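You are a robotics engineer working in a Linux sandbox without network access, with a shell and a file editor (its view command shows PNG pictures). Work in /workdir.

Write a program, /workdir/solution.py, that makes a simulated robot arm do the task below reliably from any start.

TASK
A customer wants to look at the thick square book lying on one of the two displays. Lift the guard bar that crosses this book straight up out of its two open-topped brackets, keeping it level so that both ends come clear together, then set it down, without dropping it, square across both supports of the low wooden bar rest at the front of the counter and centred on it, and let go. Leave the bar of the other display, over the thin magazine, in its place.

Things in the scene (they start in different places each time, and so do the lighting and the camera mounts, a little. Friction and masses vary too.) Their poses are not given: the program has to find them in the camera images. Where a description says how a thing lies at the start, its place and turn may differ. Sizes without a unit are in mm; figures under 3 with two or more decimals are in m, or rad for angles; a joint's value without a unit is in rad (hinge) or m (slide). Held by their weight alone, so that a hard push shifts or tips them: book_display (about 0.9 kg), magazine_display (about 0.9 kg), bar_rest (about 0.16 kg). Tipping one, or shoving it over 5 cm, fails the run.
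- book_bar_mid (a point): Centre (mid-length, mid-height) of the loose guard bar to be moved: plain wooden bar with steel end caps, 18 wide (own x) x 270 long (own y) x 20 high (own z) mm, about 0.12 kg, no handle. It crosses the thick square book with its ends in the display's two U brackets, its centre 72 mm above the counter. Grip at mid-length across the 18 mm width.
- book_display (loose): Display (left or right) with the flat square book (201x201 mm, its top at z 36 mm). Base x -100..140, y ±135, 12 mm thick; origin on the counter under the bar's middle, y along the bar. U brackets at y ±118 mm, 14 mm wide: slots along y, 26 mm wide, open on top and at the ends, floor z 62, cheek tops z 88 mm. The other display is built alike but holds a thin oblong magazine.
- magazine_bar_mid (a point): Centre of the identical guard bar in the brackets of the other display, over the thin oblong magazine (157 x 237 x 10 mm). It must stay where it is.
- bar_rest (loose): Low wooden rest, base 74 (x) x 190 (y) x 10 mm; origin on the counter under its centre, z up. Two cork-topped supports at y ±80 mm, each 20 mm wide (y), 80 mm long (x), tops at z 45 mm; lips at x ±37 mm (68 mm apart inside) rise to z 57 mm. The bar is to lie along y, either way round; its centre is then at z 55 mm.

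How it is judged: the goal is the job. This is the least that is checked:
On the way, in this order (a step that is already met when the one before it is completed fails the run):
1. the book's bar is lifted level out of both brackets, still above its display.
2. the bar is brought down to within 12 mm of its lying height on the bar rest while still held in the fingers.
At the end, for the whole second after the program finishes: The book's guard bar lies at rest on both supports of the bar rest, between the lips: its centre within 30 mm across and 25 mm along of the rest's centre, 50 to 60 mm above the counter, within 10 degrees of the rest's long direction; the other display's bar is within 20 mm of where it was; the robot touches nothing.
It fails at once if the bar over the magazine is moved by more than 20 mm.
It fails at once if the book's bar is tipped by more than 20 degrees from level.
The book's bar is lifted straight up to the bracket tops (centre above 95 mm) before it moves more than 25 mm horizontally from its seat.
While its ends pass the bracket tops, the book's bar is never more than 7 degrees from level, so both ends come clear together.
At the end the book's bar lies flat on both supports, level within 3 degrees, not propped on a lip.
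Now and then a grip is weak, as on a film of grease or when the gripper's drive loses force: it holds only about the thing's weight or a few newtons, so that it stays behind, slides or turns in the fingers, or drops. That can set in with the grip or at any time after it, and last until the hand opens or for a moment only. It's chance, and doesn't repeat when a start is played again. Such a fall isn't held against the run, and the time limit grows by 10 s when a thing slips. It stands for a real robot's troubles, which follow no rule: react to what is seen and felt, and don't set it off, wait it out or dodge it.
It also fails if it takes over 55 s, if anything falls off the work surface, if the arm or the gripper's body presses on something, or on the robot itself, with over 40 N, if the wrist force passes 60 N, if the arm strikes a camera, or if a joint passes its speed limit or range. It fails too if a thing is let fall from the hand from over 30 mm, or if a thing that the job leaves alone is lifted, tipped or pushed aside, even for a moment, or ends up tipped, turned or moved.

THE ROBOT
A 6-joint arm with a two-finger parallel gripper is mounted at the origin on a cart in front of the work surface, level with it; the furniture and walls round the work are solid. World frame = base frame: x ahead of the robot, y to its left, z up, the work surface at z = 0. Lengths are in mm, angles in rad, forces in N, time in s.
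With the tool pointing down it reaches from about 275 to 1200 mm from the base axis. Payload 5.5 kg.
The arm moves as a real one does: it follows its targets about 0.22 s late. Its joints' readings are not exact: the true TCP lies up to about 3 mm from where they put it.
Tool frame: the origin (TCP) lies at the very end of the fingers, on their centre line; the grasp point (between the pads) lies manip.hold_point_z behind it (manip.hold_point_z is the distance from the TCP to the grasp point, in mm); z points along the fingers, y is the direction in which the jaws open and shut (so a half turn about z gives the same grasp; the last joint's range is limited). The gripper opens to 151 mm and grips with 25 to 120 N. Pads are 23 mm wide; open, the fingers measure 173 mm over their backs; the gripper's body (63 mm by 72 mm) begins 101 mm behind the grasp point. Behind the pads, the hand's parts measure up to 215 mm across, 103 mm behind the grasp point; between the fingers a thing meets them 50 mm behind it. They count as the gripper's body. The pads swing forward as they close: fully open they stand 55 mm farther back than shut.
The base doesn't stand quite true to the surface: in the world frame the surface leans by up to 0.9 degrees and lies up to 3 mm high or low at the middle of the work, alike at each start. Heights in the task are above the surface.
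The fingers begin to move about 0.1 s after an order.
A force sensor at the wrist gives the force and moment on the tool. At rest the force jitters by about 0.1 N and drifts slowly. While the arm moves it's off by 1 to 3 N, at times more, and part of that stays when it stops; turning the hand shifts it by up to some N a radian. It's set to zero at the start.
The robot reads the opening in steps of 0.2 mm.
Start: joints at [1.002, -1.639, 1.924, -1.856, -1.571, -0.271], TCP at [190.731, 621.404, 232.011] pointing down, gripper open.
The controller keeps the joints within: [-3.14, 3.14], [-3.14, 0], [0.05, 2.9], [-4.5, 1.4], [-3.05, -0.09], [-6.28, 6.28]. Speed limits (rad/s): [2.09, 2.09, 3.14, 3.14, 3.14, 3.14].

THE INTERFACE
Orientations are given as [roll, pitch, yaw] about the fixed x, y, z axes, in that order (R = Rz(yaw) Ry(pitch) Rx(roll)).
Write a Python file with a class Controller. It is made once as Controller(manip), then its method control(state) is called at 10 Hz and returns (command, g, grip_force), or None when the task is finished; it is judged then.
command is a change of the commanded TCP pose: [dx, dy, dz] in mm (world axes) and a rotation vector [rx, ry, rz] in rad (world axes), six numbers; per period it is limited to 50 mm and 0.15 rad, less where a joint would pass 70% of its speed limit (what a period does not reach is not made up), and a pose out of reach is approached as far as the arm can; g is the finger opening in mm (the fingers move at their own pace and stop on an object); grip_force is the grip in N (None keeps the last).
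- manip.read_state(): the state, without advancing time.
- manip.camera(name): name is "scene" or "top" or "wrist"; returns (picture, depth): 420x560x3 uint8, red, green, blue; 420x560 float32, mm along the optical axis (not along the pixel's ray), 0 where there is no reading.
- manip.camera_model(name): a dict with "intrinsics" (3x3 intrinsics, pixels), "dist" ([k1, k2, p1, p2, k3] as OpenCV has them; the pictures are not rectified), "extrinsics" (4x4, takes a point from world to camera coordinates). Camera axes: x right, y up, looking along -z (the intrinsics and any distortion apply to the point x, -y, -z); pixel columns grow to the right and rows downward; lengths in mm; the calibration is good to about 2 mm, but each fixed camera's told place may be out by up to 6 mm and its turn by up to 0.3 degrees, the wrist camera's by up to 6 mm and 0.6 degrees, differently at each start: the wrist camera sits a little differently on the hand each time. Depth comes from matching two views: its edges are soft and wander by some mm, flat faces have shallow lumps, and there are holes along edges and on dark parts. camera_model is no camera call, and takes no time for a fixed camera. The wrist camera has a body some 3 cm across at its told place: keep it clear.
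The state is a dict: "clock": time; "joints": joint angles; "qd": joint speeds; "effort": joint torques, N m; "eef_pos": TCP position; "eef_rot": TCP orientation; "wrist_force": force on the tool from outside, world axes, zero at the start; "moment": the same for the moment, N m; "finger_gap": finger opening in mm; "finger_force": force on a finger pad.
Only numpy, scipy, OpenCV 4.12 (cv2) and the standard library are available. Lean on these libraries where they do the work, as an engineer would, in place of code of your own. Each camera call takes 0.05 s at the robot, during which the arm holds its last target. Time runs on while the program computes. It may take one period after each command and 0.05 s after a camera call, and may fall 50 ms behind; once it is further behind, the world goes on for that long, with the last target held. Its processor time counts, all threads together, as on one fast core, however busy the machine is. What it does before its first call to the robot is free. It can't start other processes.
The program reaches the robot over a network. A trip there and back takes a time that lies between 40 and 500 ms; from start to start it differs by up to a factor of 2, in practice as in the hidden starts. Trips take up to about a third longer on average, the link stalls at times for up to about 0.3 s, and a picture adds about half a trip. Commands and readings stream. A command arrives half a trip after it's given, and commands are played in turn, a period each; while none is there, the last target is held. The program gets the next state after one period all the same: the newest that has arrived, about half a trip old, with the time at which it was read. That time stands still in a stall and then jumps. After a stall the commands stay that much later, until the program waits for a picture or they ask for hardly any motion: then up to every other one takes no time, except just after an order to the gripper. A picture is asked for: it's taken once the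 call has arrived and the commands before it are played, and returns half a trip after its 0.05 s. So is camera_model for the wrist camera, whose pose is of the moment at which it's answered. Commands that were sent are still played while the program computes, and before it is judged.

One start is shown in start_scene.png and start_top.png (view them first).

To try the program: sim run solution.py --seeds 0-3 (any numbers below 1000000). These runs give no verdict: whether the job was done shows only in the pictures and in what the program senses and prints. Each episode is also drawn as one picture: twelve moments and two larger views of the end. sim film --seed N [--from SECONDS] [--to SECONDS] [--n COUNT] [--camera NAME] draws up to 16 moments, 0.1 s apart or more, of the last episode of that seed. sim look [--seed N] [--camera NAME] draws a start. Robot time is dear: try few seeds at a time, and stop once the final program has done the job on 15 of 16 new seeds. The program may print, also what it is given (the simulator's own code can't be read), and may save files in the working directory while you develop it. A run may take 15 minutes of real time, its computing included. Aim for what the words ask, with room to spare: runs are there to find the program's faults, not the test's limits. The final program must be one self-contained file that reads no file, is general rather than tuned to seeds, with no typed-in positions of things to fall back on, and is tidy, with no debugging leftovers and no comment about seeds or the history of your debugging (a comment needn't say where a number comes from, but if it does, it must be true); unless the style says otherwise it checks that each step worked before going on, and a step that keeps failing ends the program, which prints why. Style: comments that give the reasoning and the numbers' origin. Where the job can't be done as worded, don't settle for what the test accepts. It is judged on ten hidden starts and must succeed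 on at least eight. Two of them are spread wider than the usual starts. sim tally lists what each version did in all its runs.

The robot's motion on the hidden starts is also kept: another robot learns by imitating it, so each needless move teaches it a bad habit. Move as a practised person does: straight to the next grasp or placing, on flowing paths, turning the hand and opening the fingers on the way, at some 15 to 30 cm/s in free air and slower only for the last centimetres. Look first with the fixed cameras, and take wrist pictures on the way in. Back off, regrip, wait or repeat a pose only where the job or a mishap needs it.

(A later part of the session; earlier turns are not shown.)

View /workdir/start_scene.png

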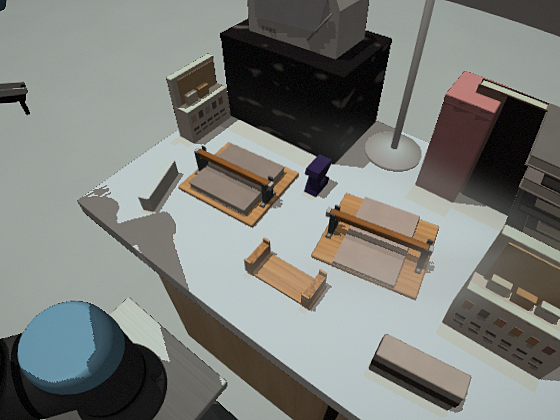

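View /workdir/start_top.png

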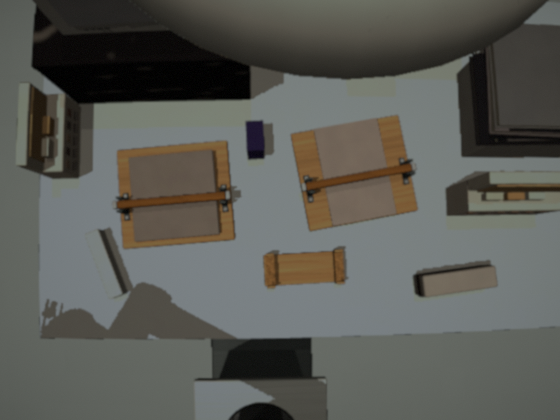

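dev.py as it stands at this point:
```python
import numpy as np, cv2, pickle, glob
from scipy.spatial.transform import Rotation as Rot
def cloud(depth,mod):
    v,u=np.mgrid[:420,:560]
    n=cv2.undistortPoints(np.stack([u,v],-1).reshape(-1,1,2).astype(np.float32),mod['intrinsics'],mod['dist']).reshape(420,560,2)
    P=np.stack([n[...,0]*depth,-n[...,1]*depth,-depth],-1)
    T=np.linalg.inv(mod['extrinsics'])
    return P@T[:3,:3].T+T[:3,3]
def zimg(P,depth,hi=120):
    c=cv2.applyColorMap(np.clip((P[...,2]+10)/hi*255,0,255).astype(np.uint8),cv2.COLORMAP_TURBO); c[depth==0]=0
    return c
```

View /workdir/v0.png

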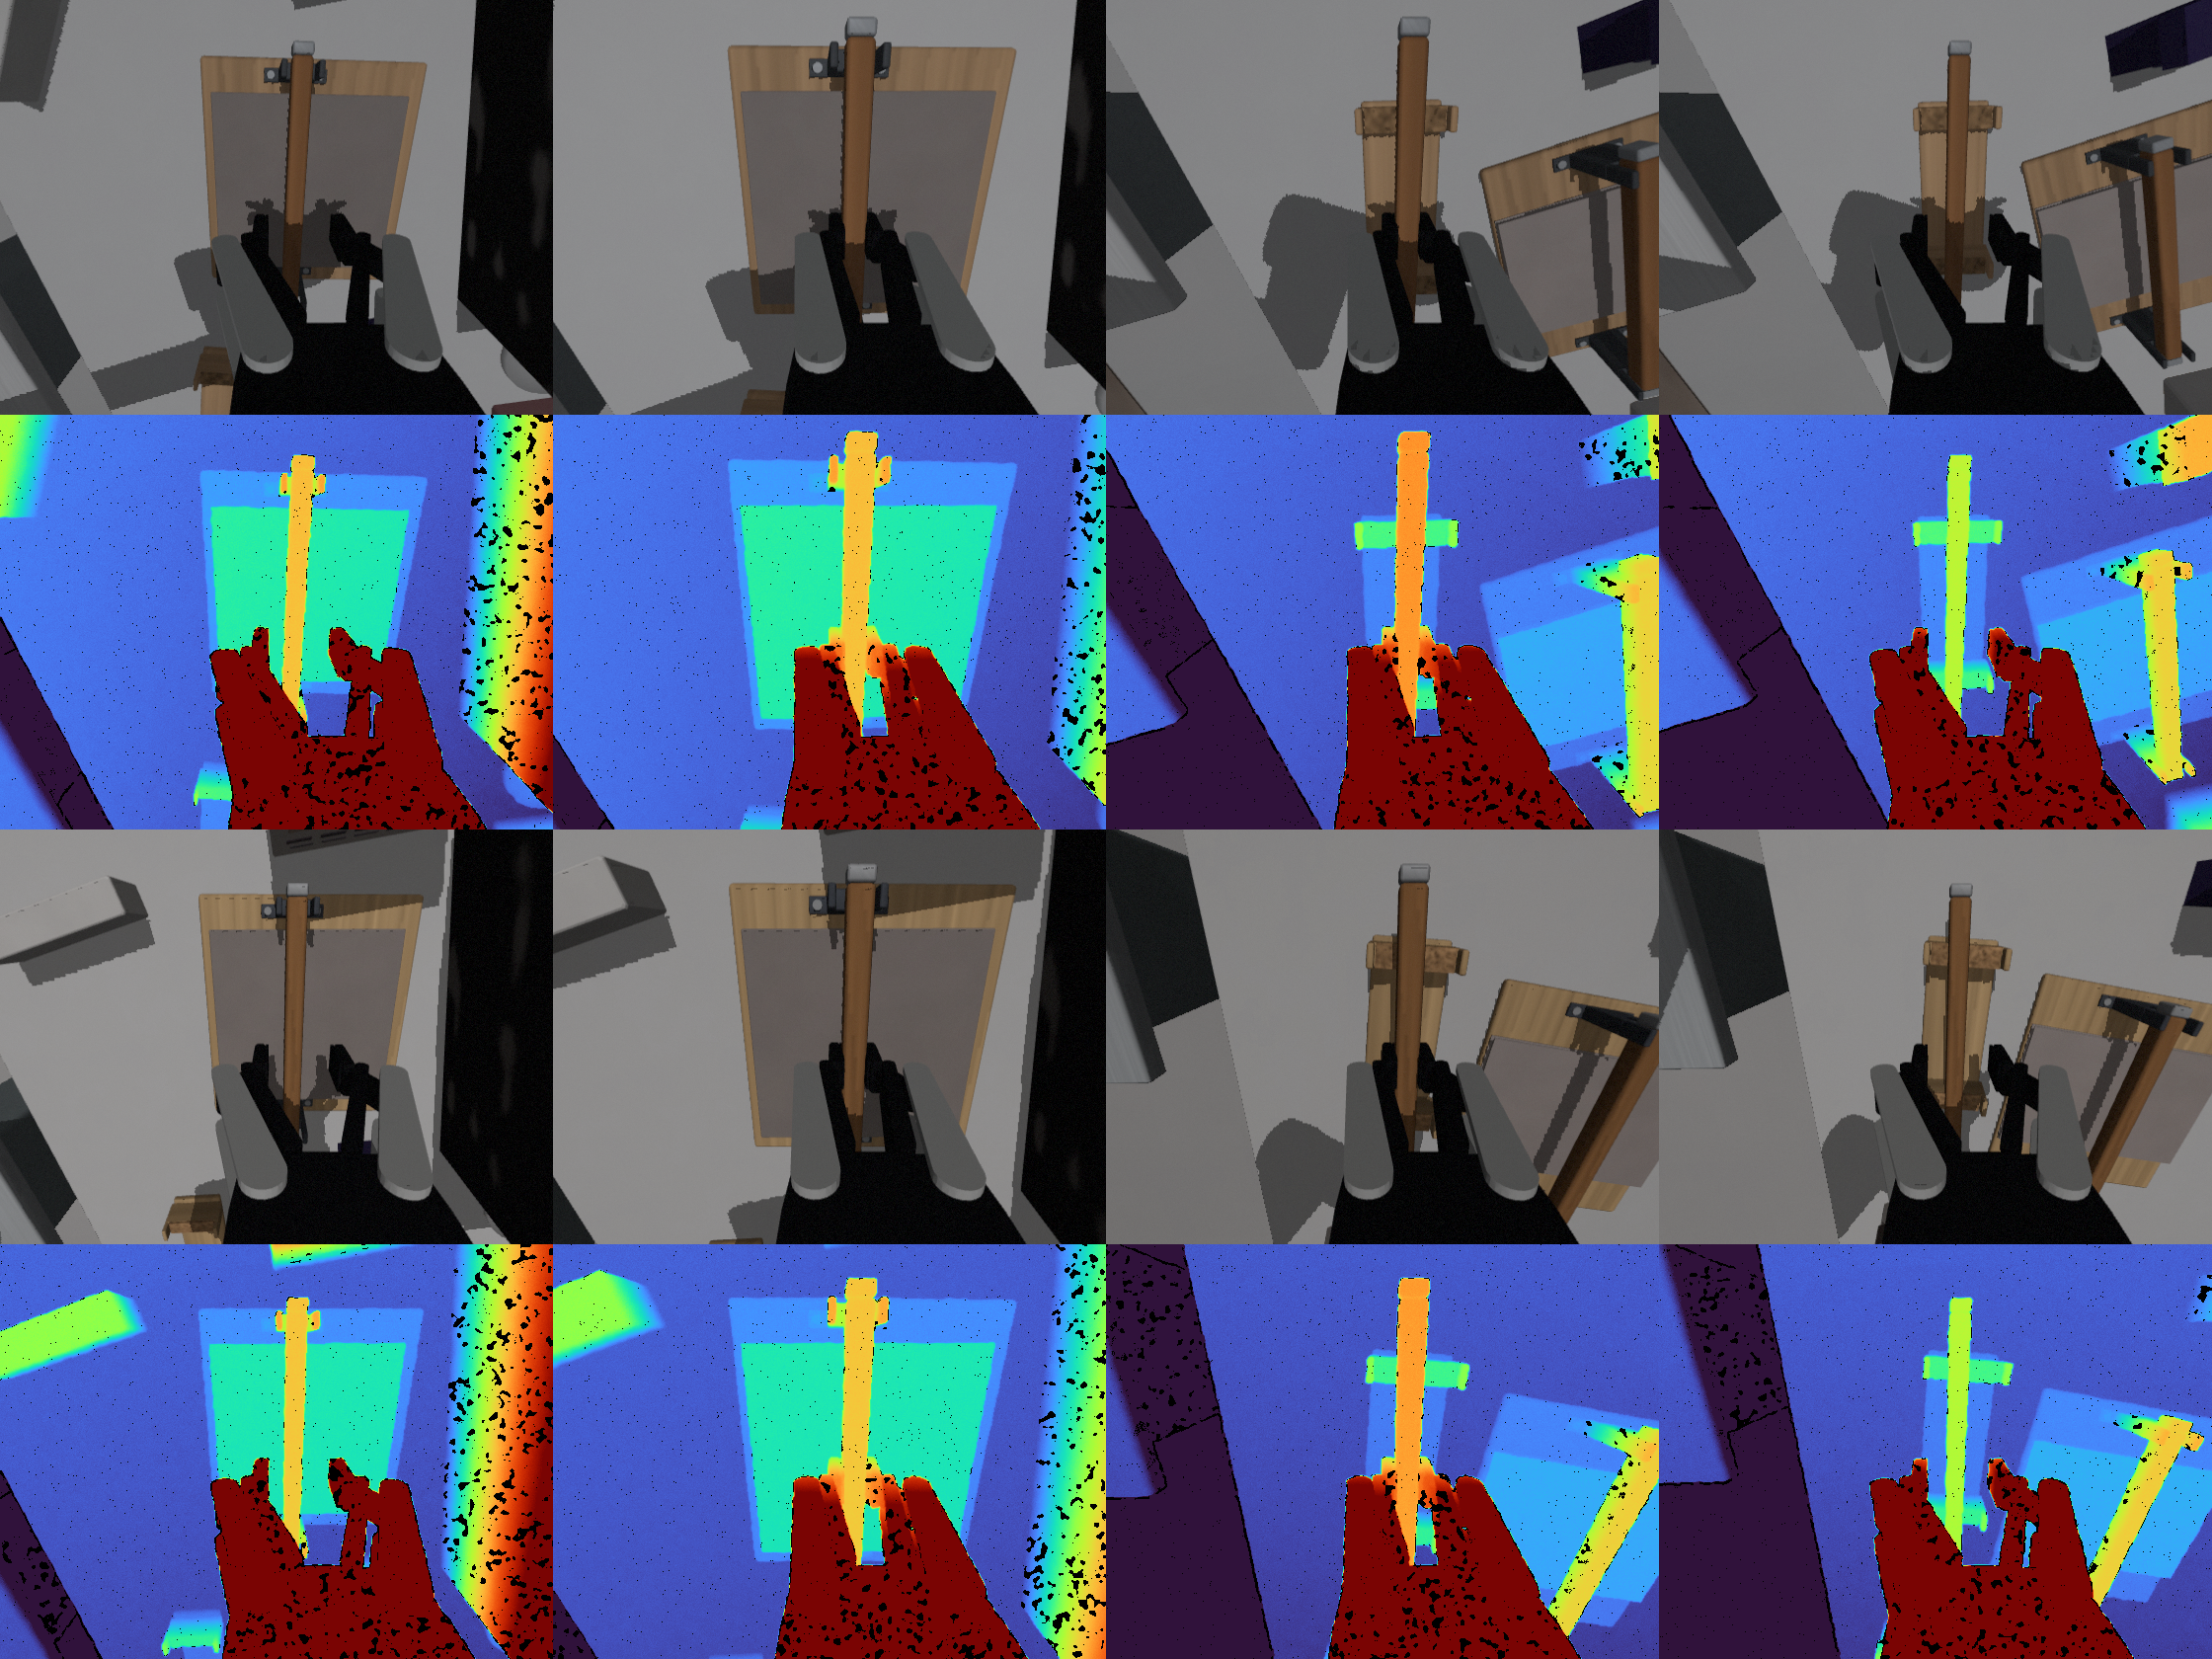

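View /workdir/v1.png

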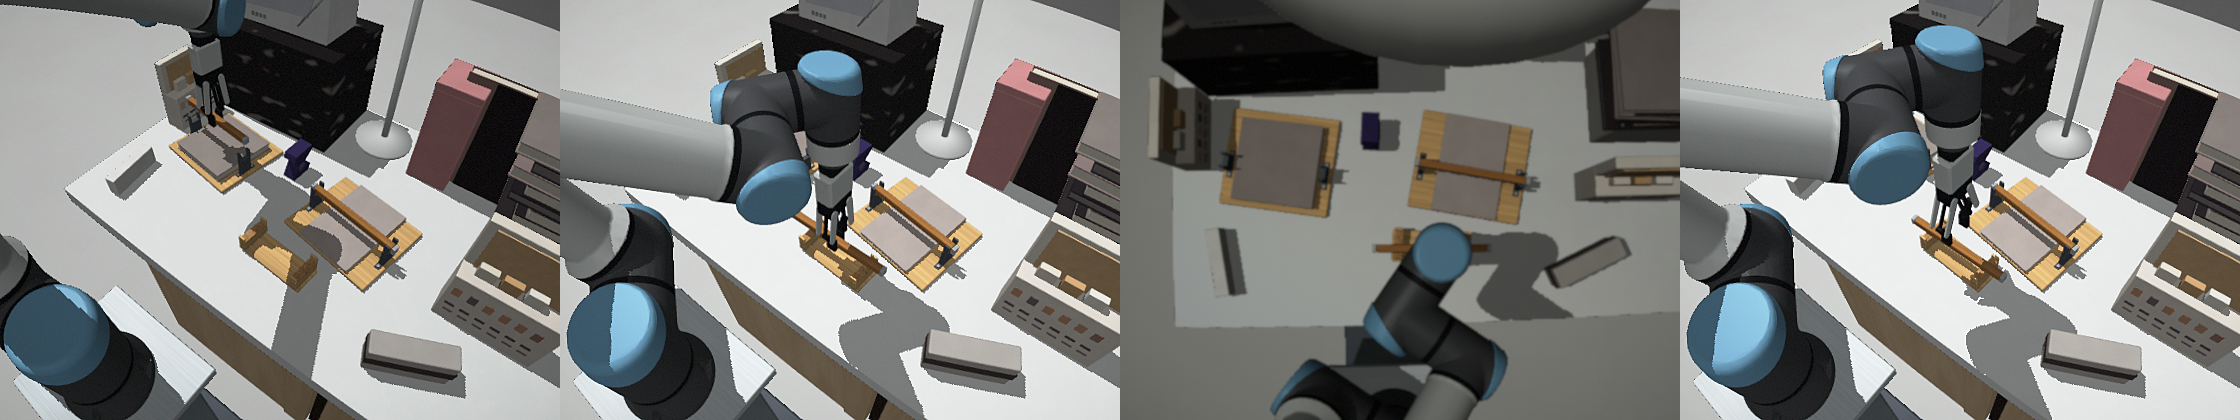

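```bash
cd /workdir; cat > v4.py <<'E'
from dev import *
np.set_printoptions(suppress=True,precision=1,linewidth=200)
rows=[];pl=[]
for f in sorted(glob.glob('data/p*')):
    d=pickle.load(open(f,'rb'))
    rows.append(np.hstack([cv2.applyColorMap(cv2.cvtColor(d[k][0],cv2.COLOR_RGB2HSV)[...,1],cv2.COLORMAP_TURBO) for k in ['w1','w5','s6','t5']]))
    for k in('w1','w2','w6','w4','w5'):
        im,de,mo,st=d[k];R=Rot.from_euler('xyz',st['eef_rot']).as_matrix();P=((cloud(de,mo)-st['eef_pos'])@R)[de>0];h=cv2.cvtColor(im,cv2.COLOR_RGB2HSV)[de>0]
        if k in('w4','w5'):
            m=(abs(P[:,1])<20)&(abs(P[:,2]+28)<8)&(P[:,0]>20);Q=P[m];W=P[m&(h[:,1]>100)]
            print(k,'bar y',np.polyfit(W[:,0],W[:,1],1)*[57.3,1],'z',np.polyfit(W[:,0],W[:,2],1)*[57.3,1],'end',np.percentile(Q[:,0],99.7).round(1),np.percentile(W[:,0],99.7).round(1),'w',np.ptp(np.percentile(W[:,1],[1,99])).round(1));continue
        o=[]
        for s in(1,-1):
            m=(P[:,2]<8)&(P[:,2]>-28)&(abs(P[:,1]*s-30)<14)&(abs(P[:,0])<25)&(h[:,2]<25);Q=P[m]
            fx=np.percentile(Q[:,0],75);F=Q[Q[:,0]>fx-3]
            o+=[len(Q),fx,*np.percentile(F[:,1],[5,50,95]),np.percentile(F[:,2],97)]
        print(k,np.array(o),'mid',((o[2]+o[4]+o[8]+o[10])/4).round(1))
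        if k=='w1':
            m=(P[:,2]<15)&(abs(P[:,1])<90);Q=P[m];c=np.full((600,1100,3),255,np.uint8)
            col=cv2.applyColorMap(np.clip((Q[:,0]+15)*5,0,255).astype(np.uint8)[:,None],cv2.COLORMAP_TURBO)[:,0]
            v=np.clip(Q[:,2]*4+540,0,599).astype(int);c[v,(Q[:,1]*4+360).astype(int)]=col;c[v,np.clip(Q[:,0]*4+850,0,1099).astype(int)]=col
            c[540]=0;c[:,360]=0;c[:,850]=0;pl.append(c)
cv2.imwrite('v0.png',np.vstack(rows));cv2.imwrite('v1.png',np.vstack(pl))
E
python3 v4.py
```

View /workdir/v0.png

View /workdir/v1.png

```text
w1 [253.    7.7  26.9  30.6  36.   -8.  116.    8.1 -32.2 -26.9 -23.7 -11.3] mid 1.8
w2 [260.    7.9  27.2  30.9  37.3  -9.4 136.    8.2 -32.3 -27.5 -23.  -10.9] mid 2.3
w6 [258.    7.7  27.1  30.9  36.  -10.9 113.    8.4 -32.3 -27.9 -24.2 -11.5] mid 1.7
w4 bar y [-0.   1.7] z [ -0.4 -27.4] end 137.6 128.0 w 17.4
w5 bar y [-0.1  1.8] z [ -0.4 -27.3] end 137.6 128.0 w 17.4
w1 [171.    6.6  27.4  31.6  35.9 -10.8 138.    6.9 -32.  -27.4 -23.7  -8.9] mid 1.9
w2 [227.    6.5  27.1  31.7  36.  -10.3 144.    6.7 -32.5 -28.1 -23.7  -7.8] mid 1.7
w6 [187.    6.1  27.4  31.   36.7 -10.2 130.    6.7 -32.3 -27.2 -23.8  -6. ] mid 2.0
w4 bar y [0.2 1.7] z [ -0.5 -27.3] end 129.1 119.2 w 17.2
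w5 bar y [0.2 1.7] z [ -0.6 -27.2] end 129.1 119.1 w 17.4
Traceback (most recent call last):
  File "/workdir/v4.py", line 15, in <module>
    fx=np.percentile(Q[:,0],75);F=Q[Q[:,0]>fx-3]
IndexError: index -1 is out of bounds for axis 0 with size 0
```

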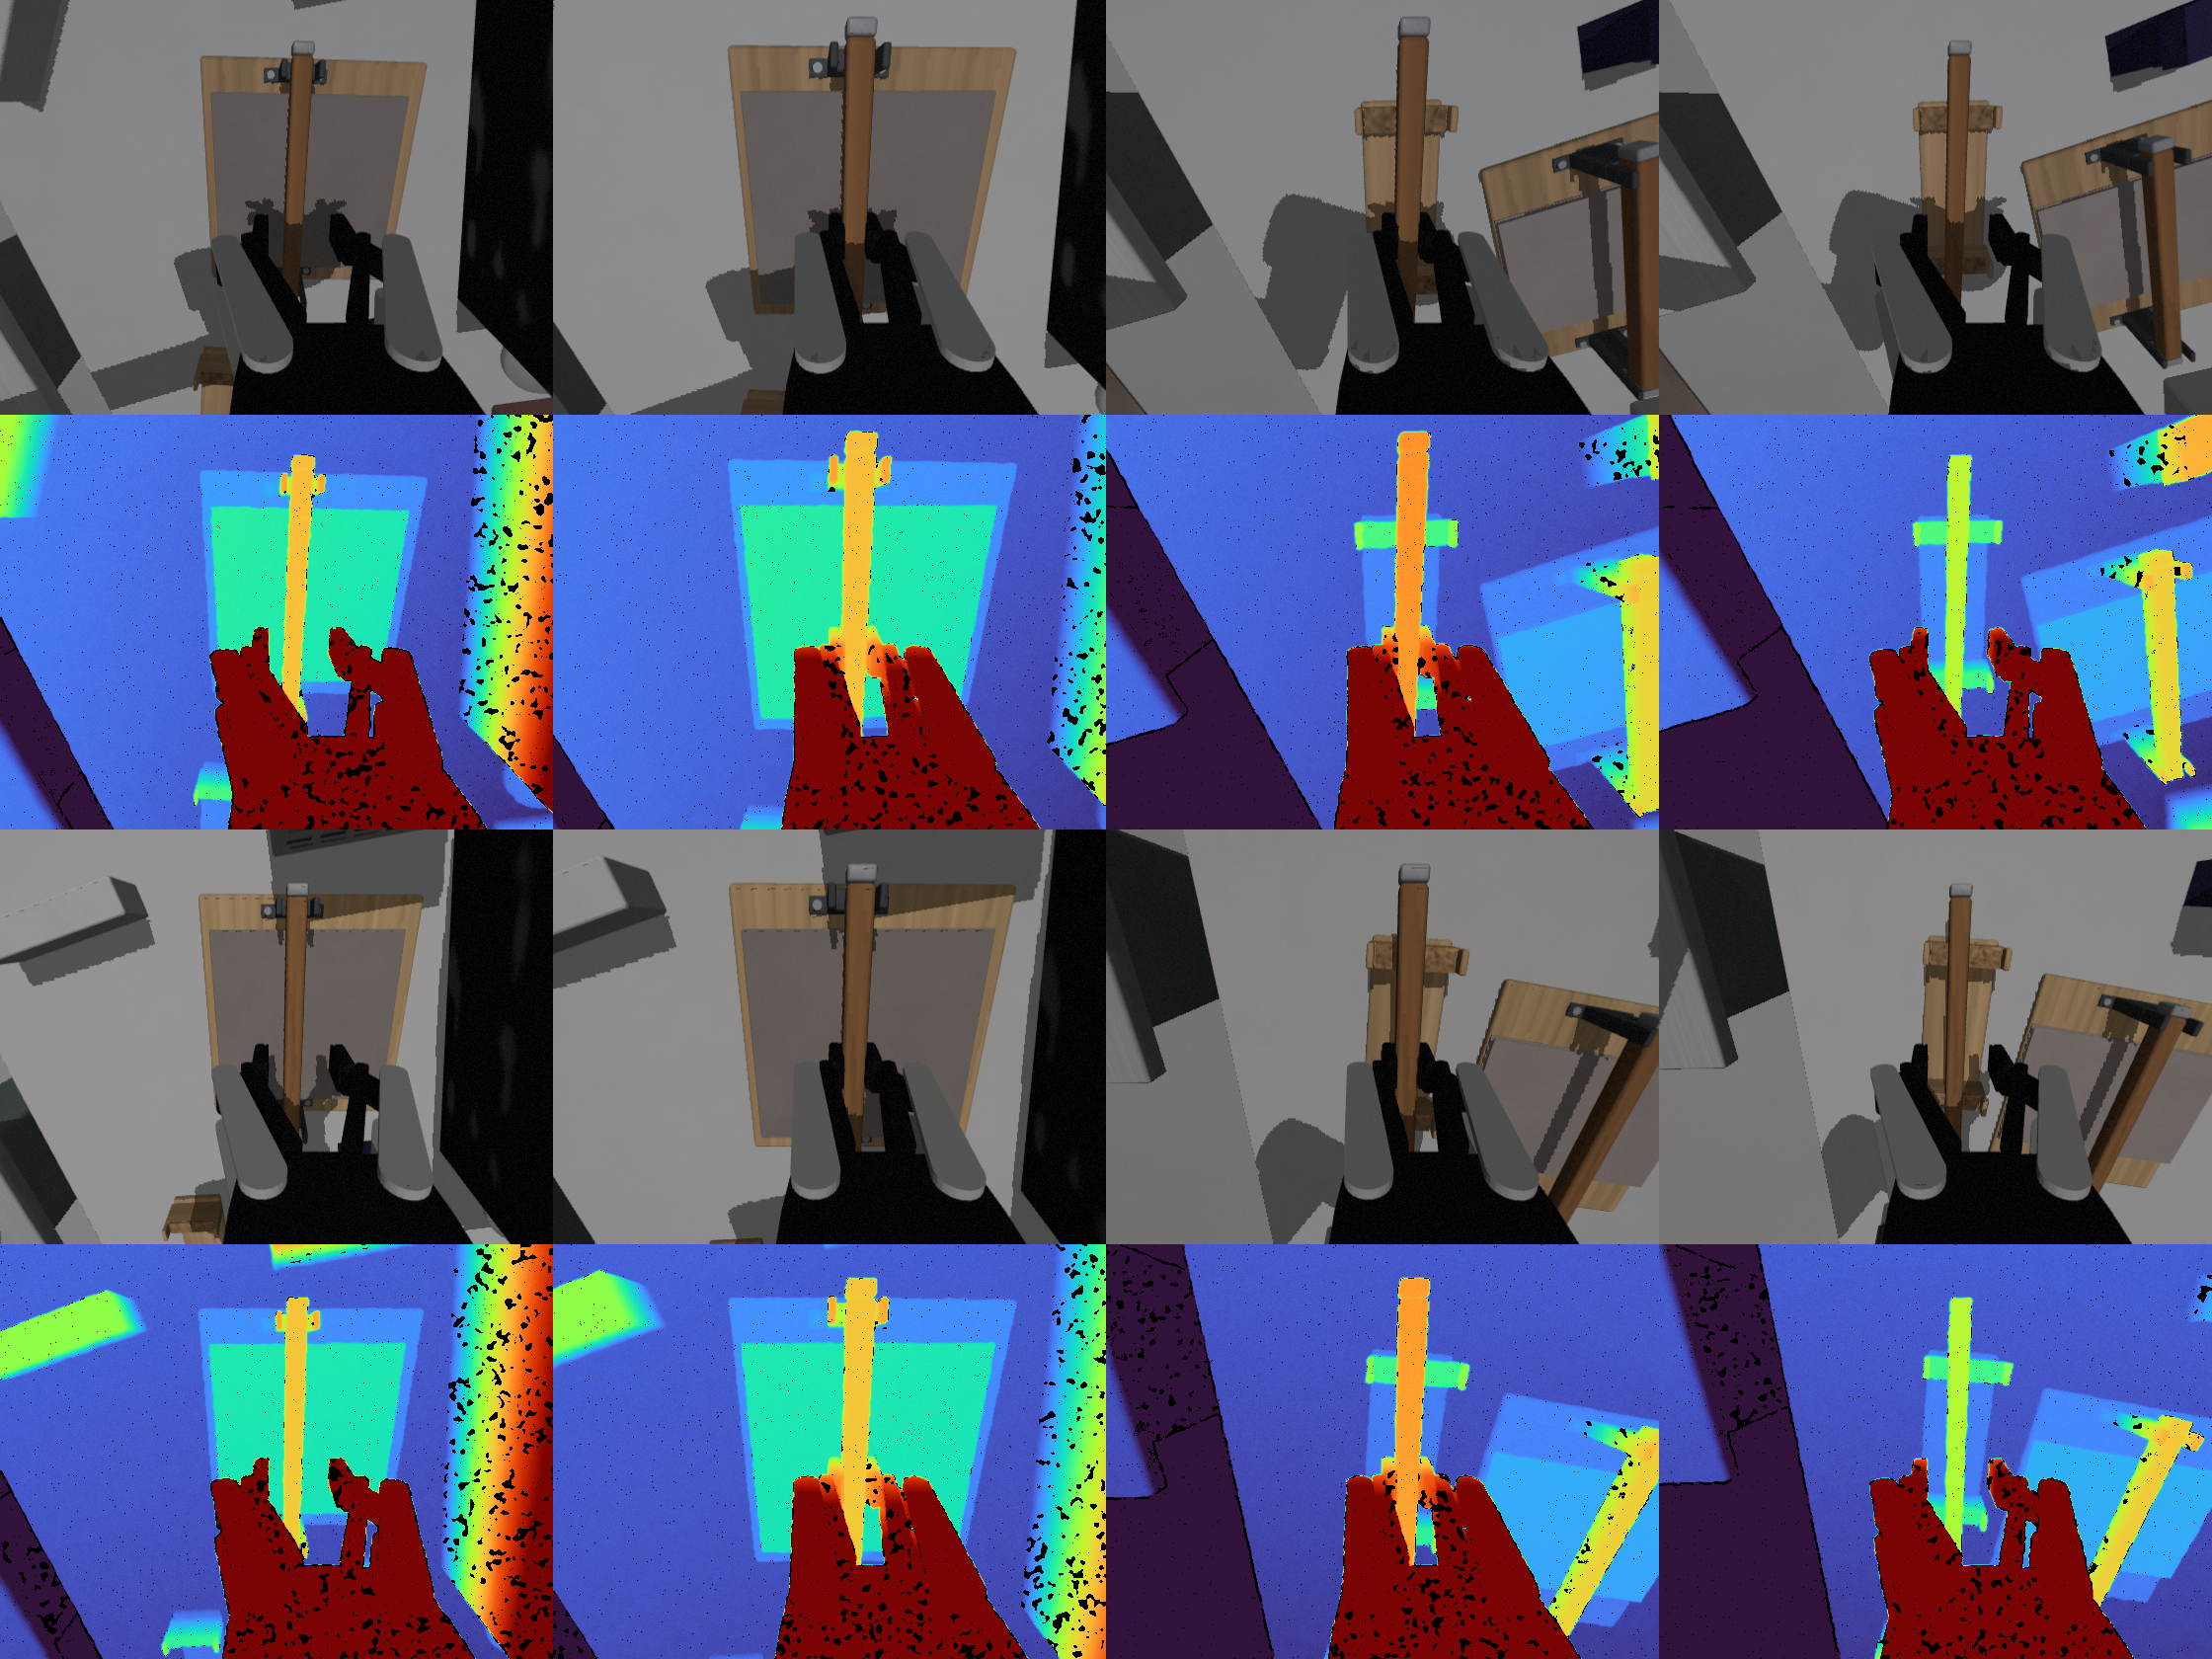

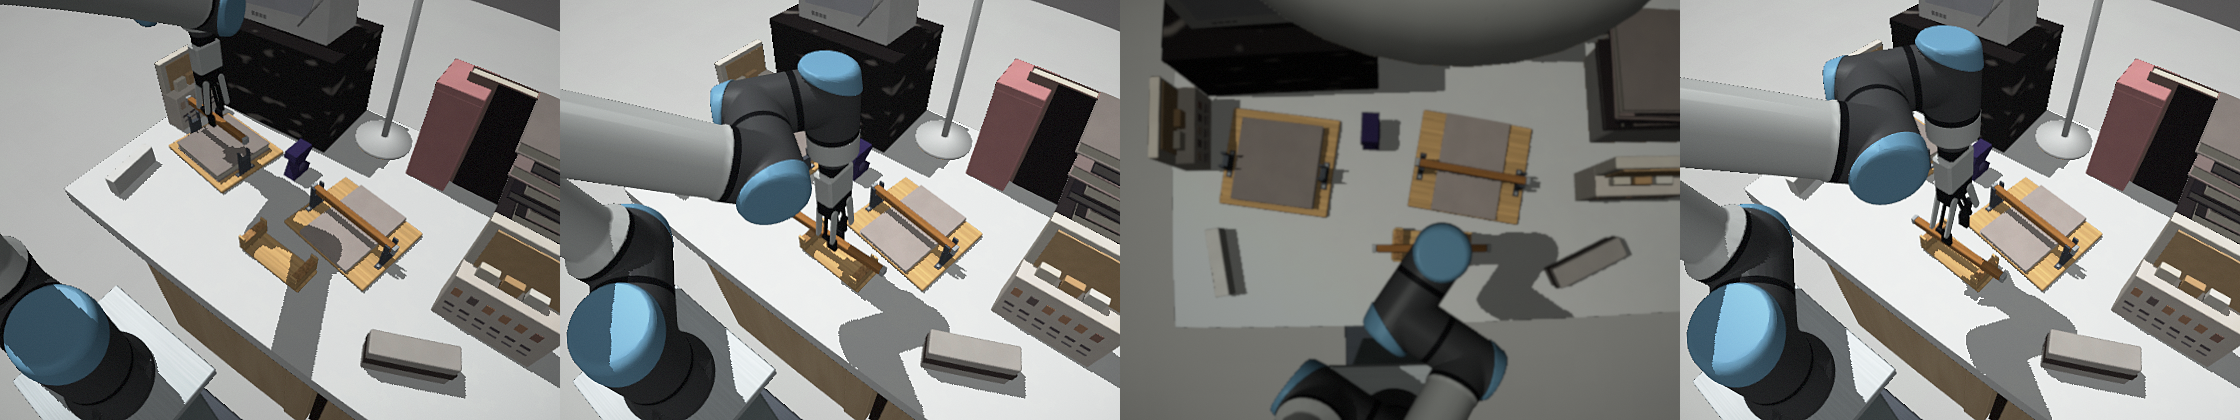

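```bash
cd /workdir; sed -i 's/&(h\[:,2\]<25)//' v4.py; python3 v4.py
```

View /workdir/v0.png

View /workdir/v1.png

```text
w1 [266.    7.6  26.9  30.8  36.2  -5.1 130.    8.  -32.2 -27.  -23.7  -5.8] mid 1.8
w2 [281.    7.8  27.2  31.2  37.3  -6.8 180.    8.1 -32.4 -27.8 -23.   -8. ] mid 2.3
w6 [280.    7.6  27.1  31.   36.5  -3.5 130.    8.4 -32.2 -28.  -24.   -6.1] mid 1.8
w4 bar y [-0.   1.7] z [ -0.4 -27.4] end 137.6 128.0 w 17.4
w5 bar y [-0.1  1.8] z [ -0.4 -27.3] end 137.6 128.0 w 17.4
w1 [189.    6.6  27.5  31.7  36.1  -5.5 146.    6.9 -32.  -27.3 -23.7  -7.6] mid 2.0
w2 [273.    6.4  27.1  32.4  37.5  -5.8 169.    6.6 -32.4 -27.9 -23.7  -4.3] mid 2.1
w6 [215.    5.8  27.3  31.4  36.8  -0.5 139.    6.6 -32.3 -27.1 -23.8  -6. ] mid 2.0
w4 bar y [0.2 1.7] z [ -0.5 -27.3] end 129.1 119.2 w 17.2
w5 bar y [0.2 1.7] z [ -0.6 -27.2] end 129.1 119.1 w 17.4
w1 [256.    8.4  21.7  25.8  30.9  -1.9  96.    9.1 -37.8 -35.  -30.8  -7.7] mid -4.0
w2 [279.    8.5  21.6  25.7  31.3  -5.4 140.    9.1 -38.  -34.4 -30.   -6.8] mid -3.8
w6 [261.    8.5  21.4  25.1  30.7  -3.1 148.    9.  -37.5 -33.1 -28.8  -4. ] mid -3.6
w4 bar y [ 0.  -3.8] z [ -0.6 -27.1] end 127.3 116.9 w 17.1
w5 bar y [ 0.6 -4.3] z [ -0.8 -26.9] end 127.3 116.4 w 17.0
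```

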